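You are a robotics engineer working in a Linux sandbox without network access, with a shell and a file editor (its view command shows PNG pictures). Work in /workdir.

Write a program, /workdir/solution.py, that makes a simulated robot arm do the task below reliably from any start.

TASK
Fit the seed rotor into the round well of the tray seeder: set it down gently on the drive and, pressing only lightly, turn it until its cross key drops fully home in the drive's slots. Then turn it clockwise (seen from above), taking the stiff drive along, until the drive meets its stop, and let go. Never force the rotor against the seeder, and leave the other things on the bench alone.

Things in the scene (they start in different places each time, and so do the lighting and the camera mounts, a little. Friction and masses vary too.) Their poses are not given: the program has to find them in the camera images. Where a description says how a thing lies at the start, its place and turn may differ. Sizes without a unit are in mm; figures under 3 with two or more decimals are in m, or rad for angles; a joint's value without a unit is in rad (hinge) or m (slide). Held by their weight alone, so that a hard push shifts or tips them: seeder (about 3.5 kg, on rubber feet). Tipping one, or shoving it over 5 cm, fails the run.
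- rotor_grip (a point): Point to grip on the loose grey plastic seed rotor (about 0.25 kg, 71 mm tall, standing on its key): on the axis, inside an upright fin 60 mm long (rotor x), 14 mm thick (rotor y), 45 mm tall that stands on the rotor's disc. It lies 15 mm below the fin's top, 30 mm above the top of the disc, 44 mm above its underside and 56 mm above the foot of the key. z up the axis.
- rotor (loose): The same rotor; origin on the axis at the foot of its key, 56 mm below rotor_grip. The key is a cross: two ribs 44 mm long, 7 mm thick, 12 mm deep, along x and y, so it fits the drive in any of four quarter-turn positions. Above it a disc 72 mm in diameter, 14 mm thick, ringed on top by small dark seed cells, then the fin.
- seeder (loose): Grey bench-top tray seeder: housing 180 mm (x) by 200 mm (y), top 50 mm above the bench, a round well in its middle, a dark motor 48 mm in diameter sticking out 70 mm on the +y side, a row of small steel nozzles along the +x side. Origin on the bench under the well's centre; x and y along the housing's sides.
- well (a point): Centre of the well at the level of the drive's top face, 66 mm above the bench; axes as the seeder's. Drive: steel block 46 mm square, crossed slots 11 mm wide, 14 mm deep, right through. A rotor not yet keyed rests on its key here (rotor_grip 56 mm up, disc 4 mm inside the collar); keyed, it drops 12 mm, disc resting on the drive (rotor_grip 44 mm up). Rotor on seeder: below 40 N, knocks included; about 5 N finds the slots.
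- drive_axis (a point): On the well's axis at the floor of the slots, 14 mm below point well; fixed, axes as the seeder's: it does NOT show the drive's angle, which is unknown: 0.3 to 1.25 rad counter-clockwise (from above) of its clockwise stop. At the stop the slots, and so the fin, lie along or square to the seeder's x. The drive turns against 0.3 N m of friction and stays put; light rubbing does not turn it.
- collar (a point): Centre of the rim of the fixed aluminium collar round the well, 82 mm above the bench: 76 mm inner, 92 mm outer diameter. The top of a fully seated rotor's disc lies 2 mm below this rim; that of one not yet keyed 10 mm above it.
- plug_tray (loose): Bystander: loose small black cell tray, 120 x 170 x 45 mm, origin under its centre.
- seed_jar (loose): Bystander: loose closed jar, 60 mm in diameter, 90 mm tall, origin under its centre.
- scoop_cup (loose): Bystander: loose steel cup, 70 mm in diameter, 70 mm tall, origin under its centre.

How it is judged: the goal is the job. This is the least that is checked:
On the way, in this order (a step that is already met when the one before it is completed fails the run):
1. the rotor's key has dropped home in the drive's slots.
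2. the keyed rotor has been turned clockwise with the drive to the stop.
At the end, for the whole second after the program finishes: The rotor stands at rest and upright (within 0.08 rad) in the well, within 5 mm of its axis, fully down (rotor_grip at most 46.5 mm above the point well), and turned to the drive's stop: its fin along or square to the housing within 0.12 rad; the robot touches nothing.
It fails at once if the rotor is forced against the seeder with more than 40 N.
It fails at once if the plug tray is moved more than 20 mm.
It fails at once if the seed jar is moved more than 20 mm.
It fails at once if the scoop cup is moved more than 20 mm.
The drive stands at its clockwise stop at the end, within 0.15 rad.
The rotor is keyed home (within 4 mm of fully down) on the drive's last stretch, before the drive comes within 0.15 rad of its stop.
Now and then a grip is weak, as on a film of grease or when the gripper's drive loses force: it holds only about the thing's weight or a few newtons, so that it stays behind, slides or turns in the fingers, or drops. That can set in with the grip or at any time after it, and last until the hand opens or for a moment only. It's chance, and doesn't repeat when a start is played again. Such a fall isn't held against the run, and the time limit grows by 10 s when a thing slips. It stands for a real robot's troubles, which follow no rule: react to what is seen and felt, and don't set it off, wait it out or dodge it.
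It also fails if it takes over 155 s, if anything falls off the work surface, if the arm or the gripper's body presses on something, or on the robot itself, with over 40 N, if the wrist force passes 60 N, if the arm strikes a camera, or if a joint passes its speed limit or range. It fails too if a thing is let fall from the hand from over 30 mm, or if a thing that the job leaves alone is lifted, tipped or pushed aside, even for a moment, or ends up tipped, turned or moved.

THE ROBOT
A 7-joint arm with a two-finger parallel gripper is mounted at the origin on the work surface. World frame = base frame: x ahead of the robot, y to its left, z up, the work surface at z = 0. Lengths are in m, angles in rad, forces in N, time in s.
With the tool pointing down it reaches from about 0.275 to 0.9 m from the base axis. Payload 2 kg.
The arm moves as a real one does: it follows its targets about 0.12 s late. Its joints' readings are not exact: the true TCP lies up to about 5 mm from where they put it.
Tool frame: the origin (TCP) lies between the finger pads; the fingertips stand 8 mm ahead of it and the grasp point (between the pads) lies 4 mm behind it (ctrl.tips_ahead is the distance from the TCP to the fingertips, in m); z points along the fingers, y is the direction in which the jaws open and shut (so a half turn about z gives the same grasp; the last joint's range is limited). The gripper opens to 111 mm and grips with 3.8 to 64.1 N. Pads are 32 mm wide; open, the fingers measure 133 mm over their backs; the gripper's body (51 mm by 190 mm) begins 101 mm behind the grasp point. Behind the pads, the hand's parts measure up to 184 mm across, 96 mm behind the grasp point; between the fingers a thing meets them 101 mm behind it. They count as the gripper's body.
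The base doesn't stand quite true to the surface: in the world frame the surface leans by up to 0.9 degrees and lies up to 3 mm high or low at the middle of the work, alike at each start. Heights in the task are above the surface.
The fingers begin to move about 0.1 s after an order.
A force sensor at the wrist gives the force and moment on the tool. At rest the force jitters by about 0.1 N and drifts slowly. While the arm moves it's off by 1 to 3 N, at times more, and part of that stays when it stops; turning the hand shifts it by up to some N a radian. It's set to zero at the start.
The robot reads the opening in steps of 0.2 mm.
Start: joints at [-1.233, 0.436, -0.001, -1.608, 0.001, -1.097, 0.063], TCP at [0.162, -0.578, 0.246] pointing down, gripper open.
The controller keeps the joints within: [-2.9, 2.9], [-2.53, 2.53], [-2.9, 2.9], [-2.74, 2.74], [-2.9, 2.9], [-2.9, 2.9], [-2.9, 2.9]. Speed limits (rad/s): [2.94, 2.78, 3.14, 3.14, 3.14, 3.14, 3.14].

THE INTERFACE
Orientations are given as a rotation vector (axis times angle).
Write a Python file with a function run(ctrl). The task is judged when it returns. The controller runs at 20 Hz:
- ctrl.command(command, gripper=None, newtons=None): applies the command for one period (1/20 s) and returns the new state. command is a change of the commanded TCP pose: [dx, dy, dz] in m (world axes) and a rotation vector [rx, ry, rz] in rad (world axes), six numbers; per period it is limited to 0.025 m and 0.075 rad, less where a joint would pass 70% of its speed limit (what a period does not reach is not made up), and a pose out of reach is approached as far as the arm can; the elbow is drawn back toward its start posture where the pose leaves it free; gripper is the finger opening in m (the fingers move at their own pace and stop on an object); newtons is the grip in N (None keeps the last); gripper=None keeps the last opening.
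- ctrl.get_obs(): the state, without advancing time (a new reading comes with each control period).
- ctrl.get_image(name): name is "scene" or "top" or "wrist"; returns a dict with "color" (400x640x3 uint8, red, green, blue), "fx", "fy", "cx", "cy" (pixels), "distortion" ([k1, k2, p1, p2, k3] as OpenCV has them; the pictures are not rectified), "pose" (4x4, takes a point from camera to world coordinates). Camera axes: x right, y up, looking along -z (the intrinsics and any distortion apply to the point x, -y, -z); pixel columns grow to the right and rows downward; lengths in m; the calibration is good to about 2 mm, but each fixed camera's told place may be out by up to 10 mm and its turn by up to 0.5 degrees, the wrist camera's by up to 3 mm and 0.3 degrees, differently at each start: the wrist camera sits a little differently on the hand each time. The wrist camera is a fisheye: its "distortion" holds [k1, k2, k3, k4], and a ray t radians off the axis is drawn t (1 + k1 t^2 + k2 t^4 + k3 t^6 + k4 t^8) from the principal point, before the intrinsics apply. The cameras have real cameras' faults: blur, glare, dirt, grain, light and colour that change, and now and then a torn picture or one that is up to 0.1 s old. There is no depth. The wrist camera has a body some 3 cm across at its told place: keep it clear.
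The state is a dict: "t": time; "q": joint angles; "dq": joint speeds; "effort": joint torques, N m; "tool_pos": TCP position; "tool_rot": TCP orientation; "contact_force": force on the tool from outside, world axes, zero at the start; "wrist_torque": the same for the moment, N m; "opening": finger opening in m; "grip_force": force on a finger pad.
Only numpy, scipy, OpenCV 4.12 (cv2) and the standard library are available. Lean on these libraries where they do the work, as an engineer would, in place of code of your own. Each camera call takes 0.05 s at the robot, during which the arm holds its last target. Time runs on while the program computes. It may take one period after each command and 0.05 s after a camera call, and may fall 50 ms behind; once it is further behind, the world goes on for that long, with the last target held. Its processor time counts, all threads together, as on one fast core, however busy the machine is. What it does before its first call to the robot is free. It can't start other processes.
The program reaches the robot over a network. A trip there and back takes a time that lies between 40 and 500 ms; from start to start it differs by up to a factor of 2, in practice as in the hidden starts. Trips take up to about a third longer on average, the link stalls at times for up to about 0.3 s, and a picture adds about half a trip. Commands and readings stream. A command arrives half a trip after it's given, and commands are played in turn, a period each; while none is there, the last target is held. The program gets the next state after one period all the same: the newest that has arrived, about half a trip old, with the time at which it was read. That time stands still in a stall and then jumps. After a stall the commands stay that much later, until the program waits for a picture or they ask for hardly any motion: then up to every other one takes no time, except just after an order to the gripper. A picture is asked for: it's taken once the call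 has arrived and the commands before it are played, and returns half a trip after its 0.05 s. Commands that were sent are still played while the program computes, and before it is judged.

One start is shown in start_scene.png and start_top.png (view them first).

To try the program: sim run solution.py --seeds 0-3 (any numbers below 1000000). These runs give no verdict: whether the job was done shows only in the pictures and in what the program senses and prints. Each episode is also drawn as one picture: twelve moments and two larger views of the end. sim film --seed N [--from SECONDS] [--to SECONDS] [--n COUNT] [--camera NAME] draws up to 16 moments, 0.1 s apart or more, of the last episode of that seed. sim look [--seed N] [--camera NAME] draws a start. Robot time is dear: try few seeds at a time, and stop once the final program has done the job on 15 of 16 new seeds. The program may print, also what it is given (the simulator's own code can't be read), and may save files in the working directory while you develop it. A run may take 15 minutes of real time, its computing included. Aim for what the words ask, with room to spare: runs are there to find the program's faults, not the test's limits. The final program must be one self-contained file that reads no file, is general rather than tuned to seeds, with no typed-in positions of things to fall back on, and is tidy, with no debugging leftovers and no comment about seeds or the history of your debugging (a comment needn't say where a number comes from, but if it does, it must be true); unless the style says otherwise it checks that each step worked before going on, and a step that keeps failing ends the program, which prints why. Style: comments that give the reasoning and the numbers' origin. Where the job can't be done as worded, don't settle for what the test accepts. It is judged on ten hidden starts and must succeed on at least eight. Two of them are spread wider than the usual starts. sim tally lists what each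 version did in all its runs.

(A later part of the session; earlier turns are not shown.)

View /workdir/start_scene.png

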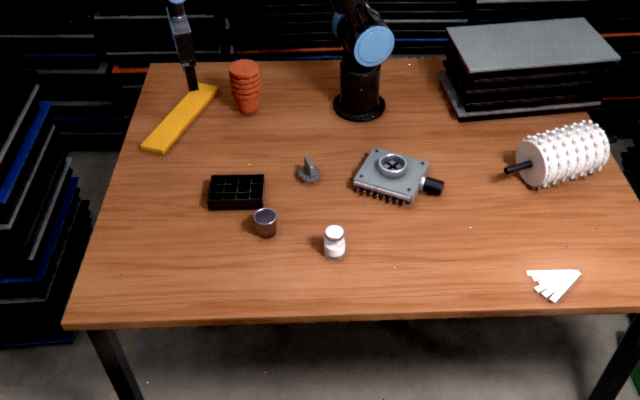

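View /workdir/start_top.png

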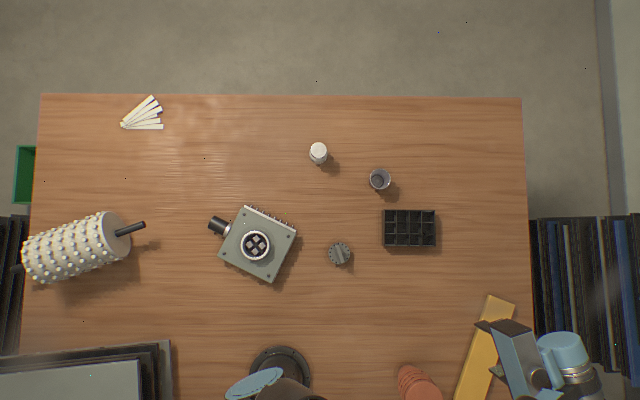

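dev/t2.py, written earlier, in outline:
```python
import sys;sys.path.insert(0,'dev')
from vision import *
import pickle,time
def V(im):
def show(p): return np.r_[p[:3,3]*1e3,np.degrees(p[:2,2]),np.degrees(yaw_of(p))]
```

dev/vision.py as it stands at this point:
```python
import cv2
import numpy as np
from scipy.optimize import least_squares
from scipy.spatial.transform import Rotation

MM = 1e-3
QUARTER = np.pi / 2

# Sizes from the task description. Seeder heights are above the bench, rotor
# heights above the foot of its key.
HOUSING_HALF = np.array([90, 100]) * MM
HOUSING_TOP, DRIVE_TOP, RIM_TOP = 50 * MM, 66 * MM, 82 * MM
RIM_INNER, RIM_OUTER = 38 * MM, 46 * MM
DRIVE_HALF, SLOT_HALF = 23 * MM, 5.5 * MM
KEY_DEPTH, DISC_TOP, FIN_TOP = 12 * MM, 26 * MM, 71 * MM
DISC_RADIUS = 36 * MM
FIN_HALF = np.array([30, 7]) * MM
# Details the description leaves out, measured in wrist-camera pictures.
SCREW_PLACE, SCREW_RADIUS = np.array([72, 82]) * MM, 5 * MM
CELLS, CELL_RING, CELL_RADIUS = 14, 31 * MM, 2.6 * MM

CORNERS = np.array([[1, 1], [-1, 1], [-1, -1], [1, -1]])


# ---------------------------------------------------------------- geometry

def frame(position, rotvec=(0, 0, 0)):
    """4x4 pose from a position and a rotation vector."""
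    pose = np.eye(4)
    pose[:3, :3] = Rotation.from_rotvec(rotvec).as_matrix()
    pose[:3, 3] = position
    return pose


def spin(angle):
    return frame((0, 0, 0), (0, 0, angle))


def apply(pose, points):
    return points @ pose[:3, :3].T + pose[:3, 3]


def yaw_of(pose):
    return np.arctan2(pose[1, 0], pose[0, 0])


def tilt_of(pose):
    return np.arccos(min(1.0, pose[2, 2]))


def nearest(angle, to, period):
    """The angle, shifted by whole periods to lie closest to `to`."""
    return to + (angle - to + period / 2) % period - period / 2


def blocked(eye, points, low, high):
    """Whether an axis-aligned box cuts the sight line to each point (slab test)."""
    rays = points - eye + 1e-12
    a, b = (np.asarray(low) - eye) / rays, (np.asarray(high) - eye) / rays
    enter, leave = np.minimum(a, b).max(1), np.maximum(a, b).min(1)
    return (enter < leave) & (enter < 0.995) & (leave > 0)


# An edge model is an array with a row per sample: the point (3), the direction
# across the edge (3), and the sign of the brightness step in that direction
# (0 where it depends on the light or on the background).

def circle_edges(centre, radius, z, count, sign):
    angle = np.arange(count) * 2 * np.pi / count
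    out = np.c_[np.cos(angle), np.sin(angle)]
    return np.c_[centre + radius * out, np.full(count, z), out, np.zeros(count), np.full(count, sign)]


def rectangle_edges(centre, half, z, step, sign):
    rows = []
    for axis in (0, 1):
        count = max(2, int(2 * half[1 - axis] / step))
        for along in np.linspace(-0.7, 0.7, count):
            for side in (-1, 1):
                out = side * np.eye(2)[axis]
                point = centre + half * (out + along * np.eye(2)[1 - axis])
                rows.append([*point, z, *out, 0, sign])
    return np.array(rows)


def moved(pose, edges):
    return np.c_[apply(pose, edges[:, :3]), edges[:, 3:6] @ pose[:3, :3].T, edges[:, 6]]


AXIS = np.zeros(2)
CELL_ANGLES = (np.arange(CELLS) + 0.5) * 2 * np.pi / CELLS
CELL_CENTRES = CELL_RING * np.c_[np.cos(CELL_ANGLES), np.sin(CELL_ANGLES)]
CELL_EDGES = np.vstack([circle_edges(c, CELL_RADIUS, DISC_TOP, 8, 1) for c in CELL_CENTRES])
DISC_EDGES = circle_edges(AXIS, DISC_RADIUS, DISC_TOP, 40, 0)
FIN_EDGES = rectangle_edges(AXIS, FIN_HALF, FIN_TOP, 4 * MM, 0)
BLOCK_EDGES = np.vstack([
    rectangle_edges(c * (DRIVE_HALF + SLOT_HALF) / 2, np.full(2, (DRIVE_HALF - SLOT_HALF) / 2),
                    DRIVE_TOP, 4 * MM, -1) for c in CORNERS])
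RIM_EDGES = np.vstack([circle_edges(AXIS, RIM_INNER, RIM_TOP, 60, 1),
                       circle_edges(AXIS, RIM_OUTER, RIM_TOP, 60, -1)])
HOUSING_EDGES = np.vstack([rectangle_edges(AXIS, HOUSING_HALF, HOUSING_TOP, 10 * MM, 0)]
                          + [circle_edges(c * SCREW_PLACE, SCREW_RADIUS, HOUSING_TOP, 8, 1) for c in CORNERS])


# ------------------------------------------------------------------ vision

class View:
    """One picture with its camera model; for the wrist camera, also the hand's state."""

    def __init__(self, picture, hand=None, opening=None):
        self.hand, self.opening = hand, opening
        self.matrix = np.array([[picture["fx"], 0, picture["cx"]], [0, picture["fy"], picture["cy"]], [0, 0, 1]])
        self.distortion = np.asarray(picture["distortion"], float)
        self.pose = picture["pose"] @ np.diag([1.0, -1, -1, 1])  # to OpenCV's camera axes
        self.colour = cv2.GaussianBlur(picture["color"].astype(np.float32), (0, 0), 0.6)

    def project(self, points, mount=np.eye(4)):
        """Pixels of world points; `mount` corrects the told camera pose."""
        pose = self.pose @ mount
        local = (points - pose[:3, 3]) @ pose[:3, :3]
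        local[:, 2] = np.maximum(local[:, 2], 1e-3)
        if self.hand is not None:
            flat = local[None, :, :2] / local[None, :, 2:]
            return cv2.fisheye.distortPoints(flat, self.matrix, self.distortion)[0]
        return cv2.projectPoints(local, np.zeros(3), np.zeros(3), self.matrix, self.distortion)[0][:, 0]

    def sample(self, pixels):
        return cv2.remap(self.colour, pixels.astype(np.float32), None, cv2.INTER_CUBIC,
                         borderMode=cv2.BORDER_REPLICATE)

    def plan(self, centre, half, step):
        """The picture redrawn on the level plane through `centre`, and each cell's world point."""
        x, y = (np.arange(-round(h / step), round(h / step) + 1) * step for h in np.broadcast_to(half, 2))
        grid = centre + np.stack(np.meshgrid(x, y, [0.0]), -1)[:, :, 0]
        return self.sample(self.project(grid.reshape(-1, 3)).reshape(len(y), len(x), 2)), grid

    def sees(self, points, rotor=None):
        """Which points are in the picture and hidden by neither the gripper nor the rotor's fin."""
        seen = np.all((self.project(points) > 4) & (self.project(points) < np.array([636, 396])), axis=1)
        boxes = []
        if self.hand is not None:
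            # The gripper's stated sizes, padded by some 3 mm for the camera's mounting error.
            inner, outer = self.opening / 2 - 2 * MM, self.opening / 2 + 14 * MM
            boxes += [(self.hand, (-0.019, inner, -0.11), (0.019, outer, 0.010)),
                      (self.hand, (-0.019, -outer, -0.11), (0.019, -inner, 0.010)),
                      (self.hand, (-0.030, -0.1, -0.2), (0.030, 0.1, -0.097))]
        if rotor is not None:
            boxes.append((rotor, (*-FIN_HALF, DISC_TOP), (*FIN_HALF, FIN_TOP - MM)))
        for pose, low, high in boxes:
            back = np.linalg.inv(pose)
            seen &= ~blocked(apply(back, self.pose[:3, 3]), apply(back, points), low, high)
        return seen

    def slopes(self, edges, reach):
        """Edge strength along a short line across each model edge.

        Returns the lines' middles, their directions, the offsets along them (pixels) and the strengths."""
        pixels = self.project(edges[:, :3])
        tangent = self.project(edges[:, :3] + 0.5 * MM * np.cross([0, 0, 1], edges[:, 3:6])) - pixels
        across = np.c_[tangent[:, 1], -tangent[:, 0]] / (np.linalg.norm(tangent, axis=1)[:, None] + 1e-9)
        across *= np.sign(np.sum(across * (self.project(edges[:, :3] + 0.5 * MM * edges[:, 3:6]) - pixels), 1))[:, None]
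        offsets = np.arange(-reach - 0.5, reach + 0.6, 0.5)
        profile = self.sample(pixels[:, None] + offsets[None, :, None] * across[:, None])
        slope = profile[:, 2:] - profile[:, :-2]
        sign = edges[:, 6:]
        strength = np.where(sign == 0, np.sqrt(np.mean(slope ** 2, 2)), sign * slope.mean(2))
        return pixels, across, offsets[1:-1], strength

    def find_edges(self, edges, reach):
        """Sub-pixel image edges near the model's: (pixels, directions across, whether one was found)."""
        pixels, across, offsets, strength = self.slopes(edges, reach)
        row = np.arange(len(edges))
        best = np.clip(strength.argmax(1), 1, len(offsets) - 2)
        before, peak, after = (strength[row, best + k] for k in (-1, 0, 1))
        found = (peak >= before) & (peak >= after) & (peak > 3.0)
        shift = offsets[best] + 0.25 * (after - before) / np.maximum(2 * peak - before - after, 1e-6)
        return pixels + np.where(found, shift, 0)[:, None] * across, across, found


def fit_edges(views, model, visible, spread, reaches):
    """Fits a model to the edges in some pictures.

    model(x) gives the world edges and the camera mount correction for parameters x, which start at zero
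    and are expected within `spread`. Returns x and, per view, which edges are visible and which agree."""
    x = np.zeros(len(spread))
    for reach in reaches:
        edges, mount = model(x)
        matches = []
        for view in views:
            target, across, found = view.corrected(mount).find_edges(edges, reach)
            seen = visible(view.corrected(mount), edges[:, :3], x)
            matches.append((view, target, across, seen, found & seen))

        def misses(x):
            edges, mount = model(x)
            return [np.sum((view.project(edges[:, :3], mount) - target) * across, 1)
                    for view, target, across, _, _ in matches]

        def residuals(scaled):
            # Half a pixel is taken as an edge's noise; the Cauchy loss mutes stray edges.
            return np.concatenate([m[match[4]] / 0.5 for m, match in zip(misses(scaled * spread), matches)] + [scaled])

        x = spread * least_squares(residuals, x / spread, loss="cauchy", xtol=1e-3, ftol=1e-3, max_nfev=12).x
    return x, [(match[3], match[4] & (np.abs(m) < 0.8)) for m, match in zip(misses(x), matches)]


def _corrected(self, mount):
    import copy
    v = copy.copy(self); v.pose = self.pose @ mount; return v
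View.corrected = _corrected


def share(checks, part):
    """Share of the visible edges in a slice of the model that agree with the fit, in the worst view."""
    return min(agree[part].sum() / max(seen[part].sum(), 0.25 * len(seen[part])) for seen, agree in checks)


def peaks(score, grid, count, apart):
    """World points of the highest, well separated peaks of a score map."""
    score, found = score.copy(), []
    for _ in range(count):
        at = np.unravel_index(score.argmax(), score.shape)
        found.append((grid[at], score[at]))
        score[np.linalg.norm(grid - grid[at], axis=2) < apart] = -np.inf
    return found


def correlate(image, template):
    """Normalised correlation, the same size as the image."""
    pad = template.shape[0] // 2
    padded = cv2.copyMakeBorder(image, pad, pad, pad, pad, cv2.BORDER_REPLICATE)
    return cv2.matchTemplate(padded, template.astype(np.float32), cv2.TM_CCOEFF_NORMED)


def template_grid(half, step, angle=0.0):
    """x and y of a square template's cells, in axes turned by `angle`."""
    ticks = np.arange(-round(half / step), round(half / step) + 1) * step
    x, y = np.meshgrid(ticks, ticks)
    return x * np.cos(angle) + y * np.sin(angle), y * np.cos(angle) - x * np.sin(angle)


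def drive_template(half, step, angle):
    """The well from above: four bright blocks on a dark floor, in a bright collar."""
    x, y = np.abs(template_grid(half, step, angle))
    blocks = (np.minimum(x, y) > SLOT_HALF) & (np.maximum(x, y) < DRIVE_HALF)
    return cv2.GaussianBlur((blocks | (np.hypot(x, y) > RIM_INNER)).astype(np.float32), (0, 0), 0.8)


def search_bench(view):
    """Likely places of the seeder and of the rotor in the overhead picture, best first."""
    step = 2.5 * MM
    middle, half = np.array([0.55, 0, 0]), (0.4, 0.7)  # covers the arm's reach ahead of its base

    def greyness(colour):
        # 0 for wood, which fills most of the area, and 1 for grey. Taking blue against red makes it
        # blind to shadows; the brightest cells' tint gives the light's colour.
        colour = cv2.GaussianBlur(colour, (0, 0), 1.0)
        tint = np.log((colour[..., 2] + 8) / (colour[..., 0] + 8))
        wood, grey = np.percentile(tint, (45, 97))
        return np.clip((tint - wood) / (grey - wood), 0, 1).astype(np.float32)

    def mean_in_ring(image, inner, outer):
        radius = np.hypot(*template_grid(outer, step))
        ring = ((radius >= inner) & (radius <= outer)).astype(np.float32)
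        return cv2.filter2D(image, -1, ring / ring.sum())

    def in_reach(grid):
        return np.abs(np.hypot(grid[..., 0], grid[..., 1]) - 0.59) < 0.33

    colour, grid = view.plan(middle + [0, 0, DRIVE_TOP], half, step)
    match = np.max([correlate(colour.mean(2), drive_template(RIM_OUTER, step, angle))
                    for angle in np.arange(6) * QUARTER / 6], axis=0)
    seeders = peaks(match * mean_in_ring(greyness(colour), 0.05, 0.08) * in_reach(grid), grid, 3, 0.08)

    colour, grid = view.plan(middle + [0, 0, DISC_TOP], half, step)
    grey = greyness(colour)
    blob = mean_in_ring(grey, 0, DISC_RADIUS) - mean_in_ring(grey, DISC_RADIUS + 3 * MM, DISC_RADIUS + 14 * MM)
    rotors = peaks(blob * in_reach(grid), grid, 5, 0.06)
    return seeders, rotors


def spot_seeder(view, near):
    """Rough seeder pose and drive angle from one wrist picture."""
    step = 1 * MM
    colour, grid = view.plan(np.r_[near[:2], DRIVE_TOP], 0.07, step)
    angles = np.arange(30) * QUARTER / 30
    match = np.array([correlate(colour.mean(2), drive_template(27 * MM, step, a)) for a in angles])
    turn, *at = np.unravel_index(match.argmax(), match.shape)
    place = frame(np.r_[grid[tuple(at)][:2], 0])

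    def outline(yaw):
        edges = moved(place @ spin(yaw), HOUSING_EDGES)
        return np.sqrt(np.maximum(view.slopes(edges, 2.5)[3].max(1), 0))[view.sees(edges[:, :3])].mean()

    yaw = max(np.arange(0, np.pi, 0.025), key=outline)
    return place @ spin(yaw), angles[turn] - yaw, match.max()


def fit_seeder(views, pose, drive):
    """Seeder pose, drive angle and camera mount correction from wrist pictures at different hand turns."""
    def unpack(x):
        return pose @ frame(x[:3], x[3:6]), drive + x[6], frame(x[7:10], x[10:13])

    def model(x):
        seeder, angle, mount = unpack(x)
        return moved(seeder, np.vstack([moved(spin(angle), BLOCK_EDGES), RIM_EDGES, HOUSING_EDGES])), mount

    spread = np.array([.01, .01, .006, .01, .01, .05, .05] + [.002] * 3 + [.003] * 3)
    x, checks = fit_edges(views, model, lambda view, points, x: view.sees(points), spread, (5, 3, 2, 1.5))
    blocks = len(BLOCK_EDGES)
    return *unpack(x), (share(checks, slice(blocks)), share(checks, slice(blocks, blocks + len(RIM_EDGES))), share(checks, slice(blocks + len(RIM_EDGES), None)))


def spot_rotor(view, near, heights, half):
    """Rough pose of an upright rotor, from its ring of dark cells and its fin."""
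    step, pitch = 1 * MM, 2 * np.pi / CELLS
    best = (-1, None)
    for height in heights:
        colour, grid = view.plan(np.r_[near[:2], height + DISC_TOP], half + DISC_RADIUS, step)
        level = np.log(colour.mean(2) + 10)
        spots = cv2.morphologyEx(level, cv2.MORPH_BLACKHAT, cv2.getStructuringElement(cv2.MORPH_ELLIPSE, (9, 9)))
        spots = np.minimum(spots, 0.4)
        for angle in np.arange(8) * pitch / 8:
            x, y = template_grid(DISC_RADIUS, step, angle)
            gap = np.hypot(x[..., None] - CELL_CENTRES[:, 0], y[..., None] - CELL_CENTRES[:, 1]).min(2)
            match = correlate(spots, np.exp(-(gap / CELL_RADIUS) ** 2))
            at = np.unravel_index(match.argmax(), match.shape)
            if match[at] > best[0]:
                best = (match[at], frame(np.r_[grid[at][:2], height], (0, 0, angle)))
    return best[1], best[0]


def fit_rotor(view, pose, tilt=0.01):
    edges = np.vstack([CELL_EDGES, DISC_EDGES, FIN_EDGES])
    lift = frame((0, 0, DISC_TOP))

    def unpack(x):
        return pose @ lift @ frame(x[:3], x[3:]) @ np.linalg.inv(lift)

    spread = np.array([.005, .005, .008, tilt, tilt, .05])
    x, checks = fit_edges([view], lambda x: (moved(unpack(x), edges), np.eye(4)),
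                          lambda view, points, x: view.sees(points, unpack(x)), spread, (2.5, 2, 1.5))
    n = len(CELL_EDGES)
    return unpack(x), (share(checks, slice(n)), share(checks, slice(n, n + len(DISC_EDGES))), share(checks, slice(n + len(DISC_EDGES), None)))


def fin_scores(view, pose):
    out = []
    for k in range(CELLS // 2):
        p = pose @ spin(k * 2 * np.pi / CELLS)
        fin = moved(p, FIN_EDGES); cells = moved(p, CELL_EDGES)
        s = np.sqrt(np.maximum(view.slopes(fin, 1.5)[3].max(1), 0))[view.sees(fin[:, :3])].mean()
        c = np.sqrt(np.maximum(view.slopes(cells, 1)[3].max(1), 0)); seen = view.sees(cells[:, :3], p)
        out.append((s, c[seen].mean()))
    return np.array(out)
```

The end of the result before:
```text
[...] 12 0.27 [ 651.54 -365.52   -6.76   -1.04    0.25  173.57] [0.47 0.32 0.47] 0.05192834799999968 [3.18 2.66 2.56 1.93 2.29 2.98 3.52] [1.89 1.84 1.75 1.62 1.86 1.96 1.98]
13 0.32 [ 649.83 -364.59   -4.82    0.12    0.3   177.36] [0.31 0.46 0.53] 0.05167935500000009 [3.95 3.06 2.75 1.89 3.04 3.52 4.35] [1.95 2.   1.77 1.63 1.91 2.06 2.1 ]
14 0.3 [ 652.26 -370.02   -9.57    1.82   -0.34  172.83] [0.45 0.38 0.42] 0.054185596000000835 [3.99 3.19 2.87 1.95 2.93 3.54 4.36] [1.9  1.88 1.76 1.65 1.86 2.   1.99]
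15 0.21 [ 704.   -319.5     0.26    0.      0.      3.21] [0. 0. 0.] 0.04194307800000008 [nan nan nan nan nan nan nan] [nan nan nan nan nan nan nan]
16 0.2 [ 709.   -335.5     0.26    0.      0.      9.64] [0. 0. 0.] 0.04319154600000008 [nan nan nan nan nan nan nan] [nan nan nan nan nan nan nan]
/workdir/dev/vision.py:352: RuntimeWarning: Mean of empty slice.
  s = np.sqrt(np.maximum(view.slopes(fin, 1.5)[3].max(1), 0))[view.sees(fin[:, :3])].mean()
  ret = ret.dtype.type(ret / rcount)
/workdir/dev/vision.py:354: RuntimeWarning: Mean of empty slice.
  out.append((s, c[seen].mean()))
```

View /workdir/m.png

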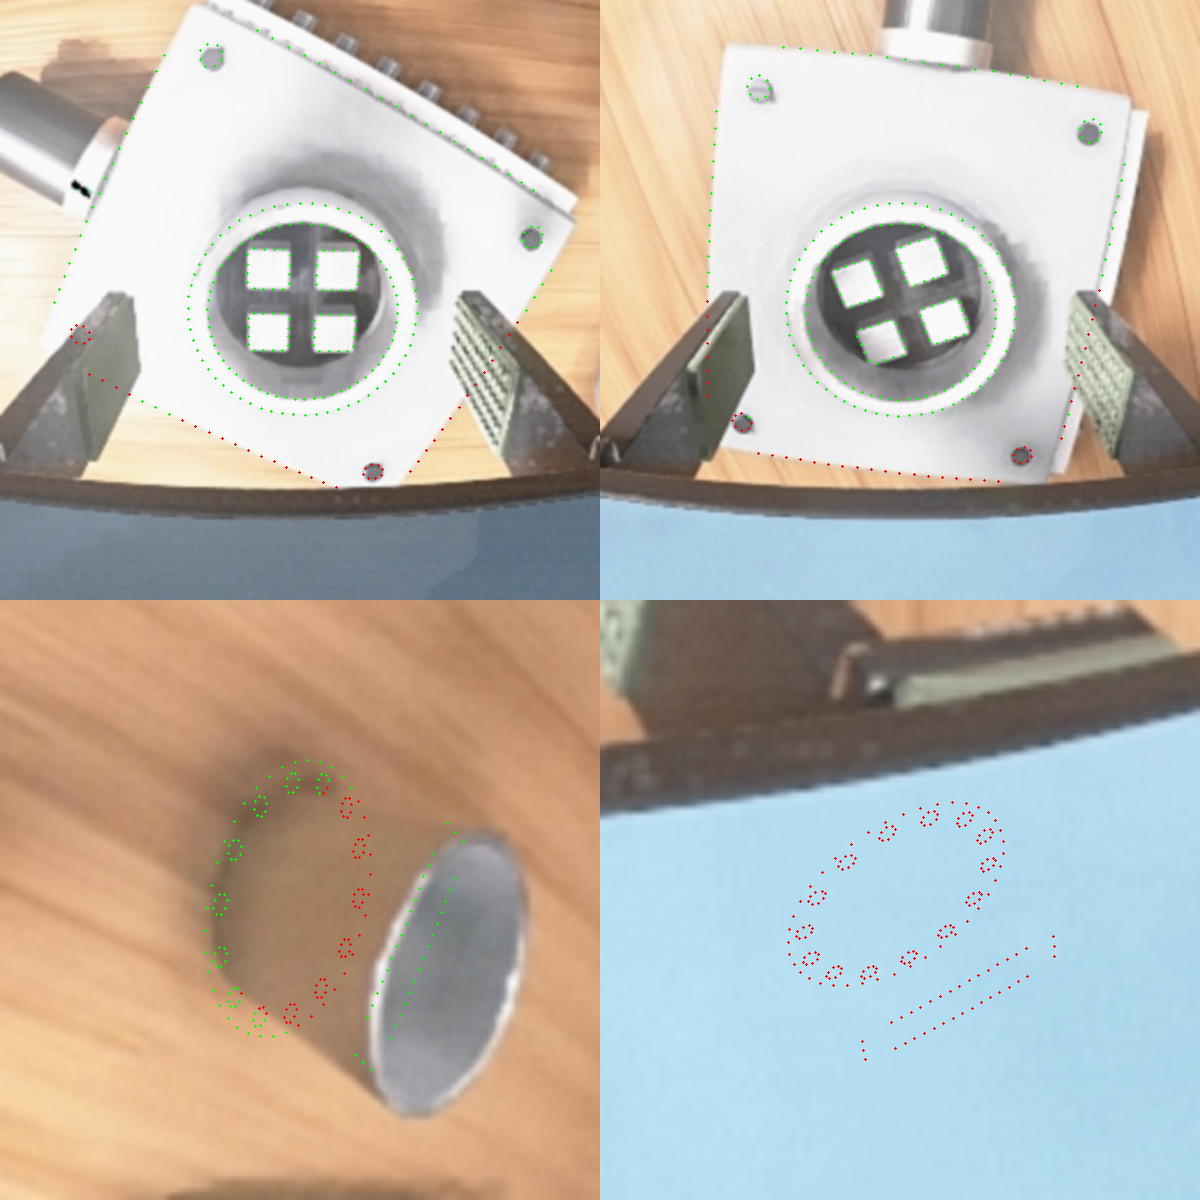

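```bash
cd /workdir; python3 - <<'E'
s=open('dev/vision.py').read()
a=s.index("        def residuals(scaled):"); b=s.index("    return x, [(match[3]")
s=s[:a]+'''        # Cauchy weights mute stray edges; they tighten as the search narrows. Edge noise is taken as 0.5 pixel.
        weights = [match[4] / np.hypot(1, 3 * m / reach) / 0.5 for m, match in zip(misses(x), matches)]
        x = least_squares(lambda x: np.concatenate([w * m for w, m in zip(weights, misses(x))] + [x / spread]),
                          x, x_scale=spread, method="lm", ftol=1e-3).x
'''+s[b:]
s=s.replace("(5, 3, 2, 1.5))","(6, 4, 3, 2, 1.5, 1.5))").replace("(2.5, 2, 1.5))","(2.5, 2, 1.5, 1.5))")
open('dev/vision.py','w').write(s)
E
sed -i 's/Q\[0\]\[0\]/Q[2][0]/' dev/t2.py; python3 dev/t2.py
```

View /workdir/m.png

```text
[(array([0.62, 0.13, 0.07]), np.float32(0.7531365)), (array([ 0.54, -0.44,  0.07]), np.float32(0.2505895)), (array([0.72, 0.23, 0.07]), np.float32(0.17130563))] [(array([ 0.67, -0.38,  0.03]), np.float32(0.8935673)), (array([ 0.74, -0.1 ,  0.03]), np.float32(0.75920486)), (array([ 0.55, -0.09,  0.03]), np.float32(0.45697063)), (array([0.7 , 0.26, 0.03]), np.float32(0.44514853)), (array([0.72, 0.16, 0.03]), np.float32(0.42129582))] 1.0297622369999997
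2 [616.5  125.5    0.     0.     0.   151.83] 0.95 [616.48 125.67  -1.31  -1.01  -0.2  151.51] 0.478 [1.   0.88 0.67] 0.1345146439999998 0.057437415000000325
3 [616.5  125.5    0.     0.     0.   151.83] 0.95 [616.37 125.66  -1.49  -0.9   -0.21 151.46] 0.479 [1.   0.88 0.74] 0.1255594160000002 0.05023782499999996
4 [615.5  125.5    0.     0.     0.   151.83] 0.95 [614.82 126.01  -1.     0.44  -0.59 151.46] 0.472 [1.   0.7  0.74] 0.13183531299999984 0.05808056600000011
5 [615.5 125.5   0.    0.    0.  150.4] 0.95 [614.85 125.98  -0.93   0.39  -0.59 151.44] 0.471 [1.   0.65 0.75] 0.13972966399999986 0.0627712589999998
6 [617.5  124.5    0.     0.     0.   151.83] 0.94 [618.29 124.56   0.88  -0.8    0.39 151.51] 0.48 [1.   0.77 0.66] 0.13569837600000012 0.06691960200000002
7 [617.5  124.5    0.     0.     0.   151.83] 0.94 [618.33 124.5    0.86  -0.8    0.45 151.59] 0.478 [1.   0.76 0.68] 0.15790532199999996 0.060487341000000416
8 [615.5  127.5    0.     0.     0.   151.83] 0.91 [615.53 127.87  -0.69  -0.24  -0.51 151.53] 0.48 [0.98 0.69 0.73] 0.15480434500000007 0.06917681299999989
9 [615.5  127.5    0.     0.     0.   151.83] 0.91 [615.42 127.85  -0.74  -0.12  -0.48 151.54] 0.48 [0.98 0.68 0.79] 0.14702019899999996 0.06589426900000017
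(5, 7) [618.23 126.7   -0.25  -0.76  -0.03 151.6 ] 0.474 [-0.72 -0.96 -0.29] [ 0.18 -0.09 -0.01] [1.   0.66 0.43] 0.09657886100000024
(4, 9) [616.67 127.1   -1.01   0.02  -0.55 151.5 ] 0.476 [-1.26 -1.03 -0.39] [0.1  0.08 0.03] [0.98 0.69 0.77] 0.08138010499999915
(7, 9) [617.99 126.35  -0.11  -0.76   0.01 151.52] 0.479 [-0.57 -0.48 -0.14] [ 0.2  -0.14 -0.03] [0.98 0.67 0.53] 0.08708585099999944
(6, 8) [618.07 126.36   0.02  -0.84  -0.01 151.46] 0.48 [-0.65 -0.57 -0.15] [ 0.17 -0.11 -0.02] [0.98 0.68 0.49] 0.08297902300000004
(5, 7, 9) [617.89 126.73  -0.55  -0.7   -0.24 151.52] 0.476 [-0.37 -0.3  -0.11] [ 0.28 -0.17 -0.04] [0.98 0.66 0.42] 0.10468000199999938
(3, 5, 7, 9) [618.05 126.51   0.17  -0.82  -0.02 151.56] 0.476 [-1.48 -2.8  -0.68] [-0.34  0.08  0.04] [0.98 0.64 0.51] 0.1305035210000005
1 0.77 [543.92 -91.22  -0.91  -0.11   1.11  18.53] [0.99 0.57 0.86] 0.05698368299999945 [5.23 3.81 2.96 2.31 2.36 3.13 3.71] [6.16 6.03 5.7  5.67 5.62 5.59 5.85]
10 0.73 [543.77 -89.58   1.56   0.36   0.77  18.7 ] [1.   0.61 0.53] 0.05546833699999976 [4.82 3.04 2.83 2.82 2.66 2.4  3.24] [6.47 6.11 5.84 5.74 5.7  5.85 6.3 ]
11 0.72 [544.02 -89.32   1.67   0.05   0.5   18.68] [1.   0.64 0.42] 0.05522742200000064 [4.37 2.86 2.89 2.66 2.51 2.55 3.  ] [6.33 6.1  5.69 5.59 5.57 5.83 6.21]
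12 0.72 [543.96 -89.33   1.67   0.08   0.54  18.71] [1.   0.67 0.42] 0.05513149400000028 [4.43 2.9  2.87 2.62 2.65 2.62 3.01] [6.32 6.15 5.71 5.59 5.54 5.79 6.21]
13 0.76 [543.98 -89.17   1.78   0.08   0.57  18.67] [0.98 0.7  0.58] 0.05564921000000034 [4.27 2.28 2.8  2.66 2.73 2.47 2.22] [6.18 5.92 5.72 5.54 5.59 6.05 6.13]
14 0.76 [544.1  -89.11   1.85  -0.02   0.45  18.7 ] [0.98 0.7  0.64] 0.0583784930000002 [4.28 2.24 2.8  2.68 2.73 2.49 2.25] [6.24 6.01 5.8  5.63 5.67 6.1  6.19]
15 0.69 [543.73 -89.54   1.36  -0.24   0.81  18.63] [0.99 0.69 0.44] 0.056020026000000556 [4.36 2.79 2.5  1.93 2.42 2.94 3.28] [6.57 5.92 5.67 5.53 5.5  5.59 6.33]
16 0.7 [543.75 -89.63   1.22  -0.33   0.89  18.7 ] [1.   0.69 0.53] 0.057045857999999505 [4.33 2.82 2.54 1.89 2.45 2.87 3.29] [6.66 5.98 5.78 5.61 5.57 5.71 6.4 ]
```

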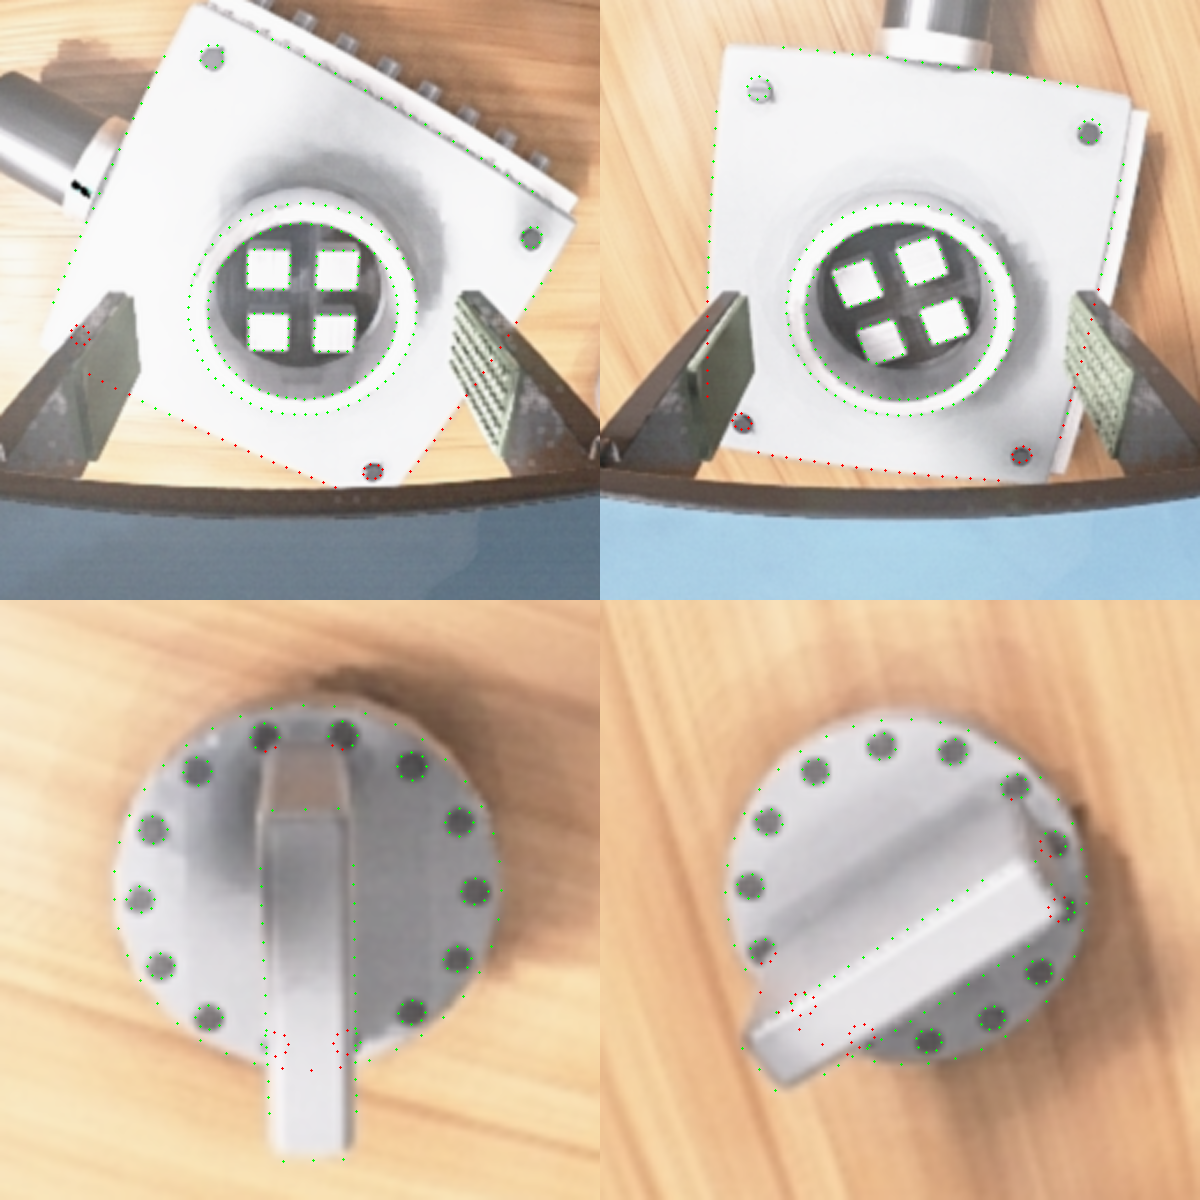

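```bash
cd /workdir; cat > dev/t3.py <<'E'
from t2 import *
def fit(views,pose,drive,free=True):
    lift=frame((0,0,DRIVE_TOP))
    def unpack(x): return pose@lift@frame(x[:3],x[3:6])@np.linalg.inv(lift),drive+x[6],frame(x[7:10],x[10:13])
    def model(x):
        s,a,m=unpack(x)
        sc=np.vstack([circle_edges(c*(SCREW_PLACE+x[13:15]),SCREW_RADIUS+x[16],HOUSING_TOP+x[15],12,1) for c in CORNERS])
        rim=np.vstack([circle_edges(AXIS, RIM_INNER+x[17], RIM_TOP+x[19], 60, 1),circle_edges(AXIS, RIM_OUTER+x[18], RIM_TOP+x[19], 60, -1)])
        b=BLOCK_EDGES.copy();b[:,:3]+=b[:,3:6]*x[20]
        return moved(s,np.vstack([moved(spin(a),b),rim,sc])),m
    spread=np.array([.01,.01,.006,.01,.01,.05,.05]+[.002]*3+[.003]*3+[.002 if free else 1e-6]*8)
    x,ch=fit_edges(views,model,lambda v,p,x:v.sees(p),spread,(4,3,2,1.5,1.5,1.5))
    s,a,m=unpack(x);print(show(s@lift),round(a%QUARTER,3),m[:3,3]*1e3,np.degrees(x[10:13]),x[13:]*1e3,[round(c[1].sum()/c[0].sum(),2) for c in ch]);return s,a,m
p,d,m=spot_seeder(vs[5],np.array([.62,.13]))
for free in (1,0):
 for idx in [(2,),(4,),(6,),(8,),(5,7),(4,9),(7,9),(6,8),(5,7,9),(3,5,7,9)]:
  p,d,m=spot_seeder(vs[idx[0]],np.array([.62,.13]))
  s,a,M=fit([vs[i] for i in idx],p,d,free)
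vv=[vs[i].corrected(M) for i in (10,12,14,16)]
p,m=spot_rotor(vv[2],[.545,-.09],[0],.035);p=p@spin(fin_scores(vv[2],p).prod(1).argmax()*2*np.pi/14)
def model(x):
    ce=np.vstack([circle_edges(c*(1+x[6]/CELL_RING), CELL_RADIUS+x[7], DISC_TOP, 8, 1) for c in CELL_CENTRES])
    return moved(p@frame(x[:3],x[3:6]),ce),np.eye(4)
x,ch=fit_edges(vv,model,lambda v,q,x:v.sees(q,p),np.array([.005,.005,.008,.01,.01,.05,.001,.001]),(2.5,2,1.5,1.5));print(show(p@frame(x[:3],x[3:6])),x[6:]*1e3)
E
cd dev; sed -i "s#open('d/#open('/workdir/d/#" t2.py; python3 t3.py
```

```text
[615.98 125.58  66.08  -0.39   0.34 151.56] 0.479 [ 0.02 -0.    0.01] [-0.03 -0.03 -0.01] [-1.18 -0.78 -0.41  0.13 -0.08 -0.33 -0.13  0.11] [np.float64(0.92)]
[615.55 125.41  66.12  -0.22   0.01 151.42] 0.475 [-0.02 -0.02  0.01] [-0.02 -0.   -0.  ] [-0.72 -0.52  0.28  0.17  0.16 -0.79 -0.13 -0.02] [np.float64(0.86)]
[617.59 125.26  67.94  -0.77   0.1  151.49] 0.48 [ 0.02 -0.05  0.21] [-0.01 -0.06 -0.02] [-1.25 -1.97 -0.19  0.37  0.19 -0.62 -0.19 -0.13] [np.float64(0.89)]
[615.51 126.8   66.97  -0.7   -0.25 151.52] 0.479 [ 0.02 -0.01  0.11] [-0.    0.07  0.02] [-0.97 -0.72  0.21  0.29 -0.03 -0.77 -0.02 -0.02] [np.float64(0.86)]
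[617.29 126.43  67.56  -1.     0.38 151.52] 0.477 [-1.   -1.2  -0.14] [-0.02 -0.    0.01] [-1.46 -1.63  1.09  0.19  0.16 -0.77 -0.4  -0.08] [np.float64(0.88), np.float64(0.92)]
[616.98 126.3   66.94  -0.8    0.09 151.5 ] 0.477 [-1.09 -0.78 -0.1 ] [0.05 0.05 0.02] [-1.17 -1.05  0.65  0.19  0.08 -0.8  -0.32 -0.03] [np.float64(0.86), np.float64(0.85)]
[617.18 126.24  67.83  -1.06   0.52 151.58] 0.478 [-1.2  -0.72  0.02] [0.01 0.04 0.02] [-1.61 -1.71  1.35  0.26  0.05 -0.72 -0.35 -0.08] [np.float64(0.9), np.float64(0.83)]
[617.17 126.24  67.75  -1.03   0.49 151.56] 0.479 [-1.4  -0.71  0.01] [0.02 0.08 0.04] [-1.52 -1.63  1.3   0.31  0.06 -0.7  -0.34 -0.09] [np.float64(0.91), np.float64(0.83)]
[617.15 126.28  67.56  -1.1    0.44 151.51] 0.478 [-1.23 -0.81 -0.01] [0.02 0.05 0.03] [-1.53 -1.58  1.18  0.2   0.11 -0.76 -0.41 -0.07] [np.float64(0.86), np.float64(0.91), np.float64(0.84)]
[617.16 126.3   68.3   -1.04   0.46 151.52] 0.478 [-1.3  -1.68 -0.15] [-0.23  0.07  0.03] [-1.69 -1.79  1.25  0.16  0.04 -0.65 -0.59 -0.05] [np.float64(0.91), np.float64(0.87), np.float64(0.9), np.float64(0.83)]
[615.49 125.51  64.17  -0.18   0.19 151.5 ] 0.48 [ 0.02  0.03 -0.2 ] [-0.02 -0.02 -0.01] [-0. -0. -0.  0.  0. -0.  0.  0.] [np.float64(0.92)]
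[615.42 125.55  65.22   0.42   0.11 151.48] 0.474 [-0.02  0.   -0.09] [ 0.04 -0.01 -0.  ] [-0. -0. -0.  0.  0. -0.  0. -0.] [np.float64(0.82)]
[617.52 124.78  65.87   0.21   0.99 151.18] 0.481 [ 0.01 -0.01 -0.02] [ 0.09 -0.01 -0.01] [-0. -0. -0.  0.  0. -0.  0. -0.] [np.float64(0.82)]
[615.28 127.21  65.62  -0.44  -0.46 151.57] 0.479 [ 0.01  0.01 -0.04] [0.02 0.05 0.01] [-0. -0. -0.  0.  0. -0.  0.  0.] [np.float64(0.8)]
[617.31 126.4   65.23   0.06   0.64 151.4 ] 0.476 [-0.84 -0.91 -0.33] [ 0.23 -0.01  0.01] [-0. -0. -0.  0.  0. -0.  0. -0.] [np.float64(0.77), np.float64(0.78)]
[616.83 126.42  65.1   -0.27  -0.18 151.51] 0.476 [-1.04 -0.45 -0.22] [0.24 0.03 0.02] [-0. -0. -0.  0.  0. -0.  0.  0.] [np.float64(0.8), np.float64(0.78)]
[617.08 126.26  65.44  -0.53   0.28 151.6 ] 0.477 [-1.24  0.03 -0.06] [0.36 0.04 0.02] [-0. -0. -0.  0.  0. -0.  0. -0.] [np.float64(0.78), np.float64(0.77)]
[617.06 126.24  65.5   -0.53   0.3  151.55] 0.478 [-1.28 -0.04 -0.07] [0.34 0.05 0.03] [-0. -0. -0.  0.  0. -0.  0. -0.] [np.float64(0.8), np.float64(0.78)]
[617.06 126.3   64.99  -0.37   0.31 151.5 ] 0.476 [-1.29  0.27 -0.02] [0.45 0.07 0.04] [-0. -0. -0.  0.  0. -0.  0. -0.] [np.float64(0.78), np.float64(0.79), np.float64(0.78)]
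[617.09 126.35  66.02  -0.14   0.19 151.5 ] 0.477 [-1.4  -2.61 -0.66] [-0.27  0.09  0.04] [-0. -0. -0.  0.  0. -0. -0.  0.] [np.float64(0.87), np.float64(0.77), np.float64(0.74), np.float64(0.77)]
[543.83 -89.4    0.78  -0.04   0.28  18.66] [0.23 0.09]
```

```bash
cd /workdir; python3 - <<'E'
s=open('dev/vision.py').read()
a=s.index("def fit_seeder"); b=s.index("def spot_rotor")
s=s[:a]+'''def fit_seeder(views, pose, drive):
    """Seeder pose, drive angle and camera mount correction from wrist pictures at different hand turns."""
    lift = frame((0, 0, DRIVE_TOP))
    def unpack(x):
        return pose @ lift @ frame(x[:3], x[3:6]) @ np.linalg.inv(lift), drive + x[6], frame(x[7:10], x[10:13])

    def model(x):
        seeder, angle, mount = unpack(x)
        return moved(seeder, np.vstack([moved(spin(angle), BLOCK_EDGES), RIM_EDGES, moved(frame(x[13:]), HOUSING_EDGES)])), mount

    spread = np.array([.01, .01, .006, .003, .003, .05, .05] + [.002] * 3 + [.002] * 3 + [.003] * 3)
    x, checks = fit_edges(views, model, lambda view, points, x: view.sees(points), spread, (6, 4, 3, 2, 1.5, 1.5))
    blocks = len(BLOCK_EDGES)
    return *unpack(x), (share(checks, slice(blocks)), share(checks, slice(blocks, blocks + len(RIM_EDGES))), share(checks, slice(blocks + len(RIM_EDGES), None)))


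'''+s[b:]
s=s.replace("circle_edges(AXIS, RIM_INNER, RIM_TOP, 60, 1),\n                       circle_edges(AXIS, RIM_OUTER, RIM_TOP, 60, -1)","circle_edges(AXIS, RIM_INNER, RIM_TOP, 60, 1)").replace("np.array([72, 82])","np.array([71, 81])")
open('dev/vision.py','w').write(s)
E
cat > dev/probe2_body.py <<'E'
import pickle
R=Rotation
def down(yaw): return R.from_euler('z',yaw)*R.from_euler('x',np.pi)
def show(p): return np.r_[p[:3,3]*1e3,np.degrees(p[:2,2]),np.degrees(yaw_of(p))]
def run(ctrl):
    log=[];ims=[]
    try: go(ctrl,log,ims)
    finally: pickle.dump((ims,log),open('d/p2.pkl','wb'))
def go(ctrl,log,ims):
    np.set_printoptions(precision=2,suppress=True,linewidth=150)
    o=ctrl.get_obs(); P=[o['tool_pos'].copy(),R.from_rotvec(o['tool_rot'])]; tag=['']
    def step(d=np.zeros(6),**k):
        d=np.array(d,float);o=ctrl.command(d,**k);P[0]=P[0]+d[:3];P[1]=R.from_rotvec(d[3:])*P[1];log.append((P[0],yaw_of(P[1].as_matrix()),o,tag[0]));return o
    def wait(n,**k):
        os=[step(**k) for i in range(n)][-8:];return np.mean([np.r_[o['contact_force'],o['wrist_torque']] for o in os],0)
    def move(p,r,v=.25,w=.9):
        p=np.array(p);p0,r0=P; rv=(r*r0.inv()).as_rotvec()
        n=int(max(np.linalg.norm(p-p0)/v,np.linalg.norm(rv)/w,.3)*1.57*20)
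        for ds in np.diff((1-np.cos(np.linspace(0,np.pi,n+1)))/2): step(np.r_[(p-p0)*ds,rv*ds])
        wait(8)
    def snap(n='wrist'):
        im=ctrl.get_image(n); o=im['obs']=ctrl.get_obs(); im['name']=n; ims.append(im)
        return View(im,frame(o['tool_pos'],o['tool_rot']),o['opening']) if n=='wrist' else View(im)
    S=search_bench(snap('top'))[0][0][0]
    move([.48,-.1,.27],down(0));v=snap()
    Q,m=spot_rotor(v,np.array([.55,-.2]),[0],.2);print(show(Q),m)
    vs=[]
    for yaw in (-.7,.9): move([S[0],S[1],.13],down(yaw));vs.append(snap())
    p,d,m=spot_seeder(vs[0],S);S,d,M,q=fit_seeder(vs,p,d);d%=QUARTER;print(show(S),d,show(M),q)
    move([Q[0,3],Q[1,3],.12],down(0));step(gripper=.05);v=snap().corrected(M)
    p,m=spot_rotor(v,Q[:3,3],[S[2,3]],.02);p=p@spin(fin_scores(v,p).prod(1).argmax()*2*np.pi/14);Q,q=fit_rotor(v,p);print(show(Q),m,q)
    y=nearest(yaw_of(Q),0,np.pi);g=apply(Q,np.array([0,0,.044]))
    move(g+[0,0,.05],down(y));move(g,down(y),.1);tag[0]='grip';v=snap();wait(40,gripper=0.,newtons=40)
    def inhand():
        v=snap().corrected(M);c=apply(v.hand,np.array([0,0,.044]));p,m=spot_rotor(v,c,[c[2]],.01)
        p=frame(p[:3,3],(0,0,nearest(yaw_of(p),yaw_of(v.hand),2*np.pi/14)));p,q=fit_rotor(v,p,.02)
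        H=np.linalg.inv(v.hand)@p;print('inhand',show(p),show(H),m,q);return p,v
    inhand();tag[0]='lift';move(P[0]+[0,0,.11],P[1],.15);inhand();tag[0]='carry'
    slot=nearest(yaw_of(S)+d,.7,QUARTER);w=apply(S,np.array([0,0,DRIVE_TOP]))
    move([w[0],w[1],P[0][2]],down(slot-.35));move(w+[0,0,.044+.012],P[1],.1) if 0 else move(w+[0,0,.044+.018],P[1],.1)
    p,v=inhand();e=w-p[:3,3];print('e',e*1e3);move(P[0]+[e[0],e[1],0],P[1]);p,v=inhand();ax=p[:3,3]-v.hand[:3,3]
    tag[0]='down';f0=wait(10);print(f0)
    def F(o): return np.r_[o['contact_force'],o['wrist_torque']]-f0
    for i in range(400):
        o=step([0,0,-(.0002 if i<60 else .00005),0,0,0])
        if F(o)[2]>4:break
    wait(30);inhand();tag[0]='search'
    def turn(a):
        nonlocal ax
        n=R.from_rotvec([0,0,a]).apply(ax);o=step(np.r_[ax-n,0,0,a]);ax=n;return o
    for i in range(70): turn(.005)
    wait(30);tag[0]='drop'
    for i in range(400):
        o=step([0,0,-(.0002 if i<45 else .00005),0,0,0])
        if F(o)[2]>4:break
    wait(30);inhand();tag[0]='turn';move(P[0]+[0,0,.001],P[1])
    for i in range(int((d-.02)/.0125)): turn(-.0125)
    tag[0]='stop'
    for i in range(200):
        o=turn(-.0012)
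        if F(o)[5]>.6:break
    wait(30);inhand();print('seeder yaw',np.degrees(yaw_of(S)));tag[0]='back'
    for i in range(20): turn(.004)
    wait(20);wait(30,gripper=.05);move(P[0]+[0,0,.06],P[1],.1);snap()
E
cat dev/vision.py dev/probe2_body.py > dev/probe2.py; sim run dev/probe2.py --seeds 1
```

```text
seed 1: ran (79.55 s, 0.43 s of it while the program computed)
  peaks (forces smoothed over 0.04 s; joint_speed as a share of its limit): {'wrist_N': 15.26, 'joint_speed': 0.26}
  printed:
    [ 521.   -243.      0.      0.      0.     19.29] 0.73553634
    [671.57 175.84   3.37   0.12   0.    25.11] 0.9525946506356988 [ 1.84  0.59  0.54 -0.08 -0.22 -0.03] (np.float64(0.609375), np.float64(0.6333333333333333), np.float64(0.3709677419354839))
    [ 521.57 -242.83    0.47   -0.43    0.07   69.99] 0.57216924 (np.float64(1.0), np.float64(0.6571428571428571), np.float64(0.4444444444444444))
    inhand [ 521.68 -242.84    1.72   -0.17    0.35   70.03] [ 0.5   0.02 43.15  0.31 -0.25 -0.03] 0.3859334 (np.float64(1.0), np.float64(0.5), np.float64(0.5555555555555556))
    inhand [ 521.49 -242.85  111.56   -0.25    0.48   70.05] [ 0.34  0.1  43.22  0.41 -0.39 -0.06] 0.43960115 (np.float64(1.0), np.float64(0.8076923076923077), np.float64(0.5555555555555556))
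    inhand [671.73 175.81  87.97   0.09  -0.11  59.49] [ 0.41 -0.3  43.69 -0.01  0.14  0.13] 0.38099042 (np.float64(1.0), np.float64(0.5769230769230769), np.float64(0.3333333333333333))
    e [ -0.02   0.04 -18.6 ]
    inhand [671.84 176.    88.37   0.28   0.2   59.47] [ 0.45 -0.24 43.32  0.37  0.15  0.16] 0.38175866 (np.float64(1.0), np.float64(0.6538461538461539), np.float64(0.3333333333333333))
    [-0.2   1.27 -2.15  0.01 -0.02  0.02]
    inhand [672.35 176.2   69.38   0.2    0.2   59.66] [ 0.86 -0.08 42.03  0.33  0.1  -0.03] 0.33751485 (np.float64(0.9836065573770492), np.float64(0.5), np.float64(0.3333333333333333))
    inhand [672.46 175.96  56.34  -0.54   0.36  79.84] [ 0.51  0.21 43.12  0.31 -0.57 -0.16] 0.34058204 (np.float64(1.0), np.float64(0.38461538461538464), np.float64(0.5555555555555556))
    inhand [671.68 175.39  56.11   0.03   0.61  18.61] [ 0.45  0.32 43.6   0.11 -0.5  -0.82] 0.30011147 (np.float64(0.9838709677419355), np.float64(0.6153846153846154), np.float64(0.5555555555555556))
    seeder yaw 25.10842284147114
seed 1 drawn, picture: /workdir/pics/film_3_1.png
1 run
```

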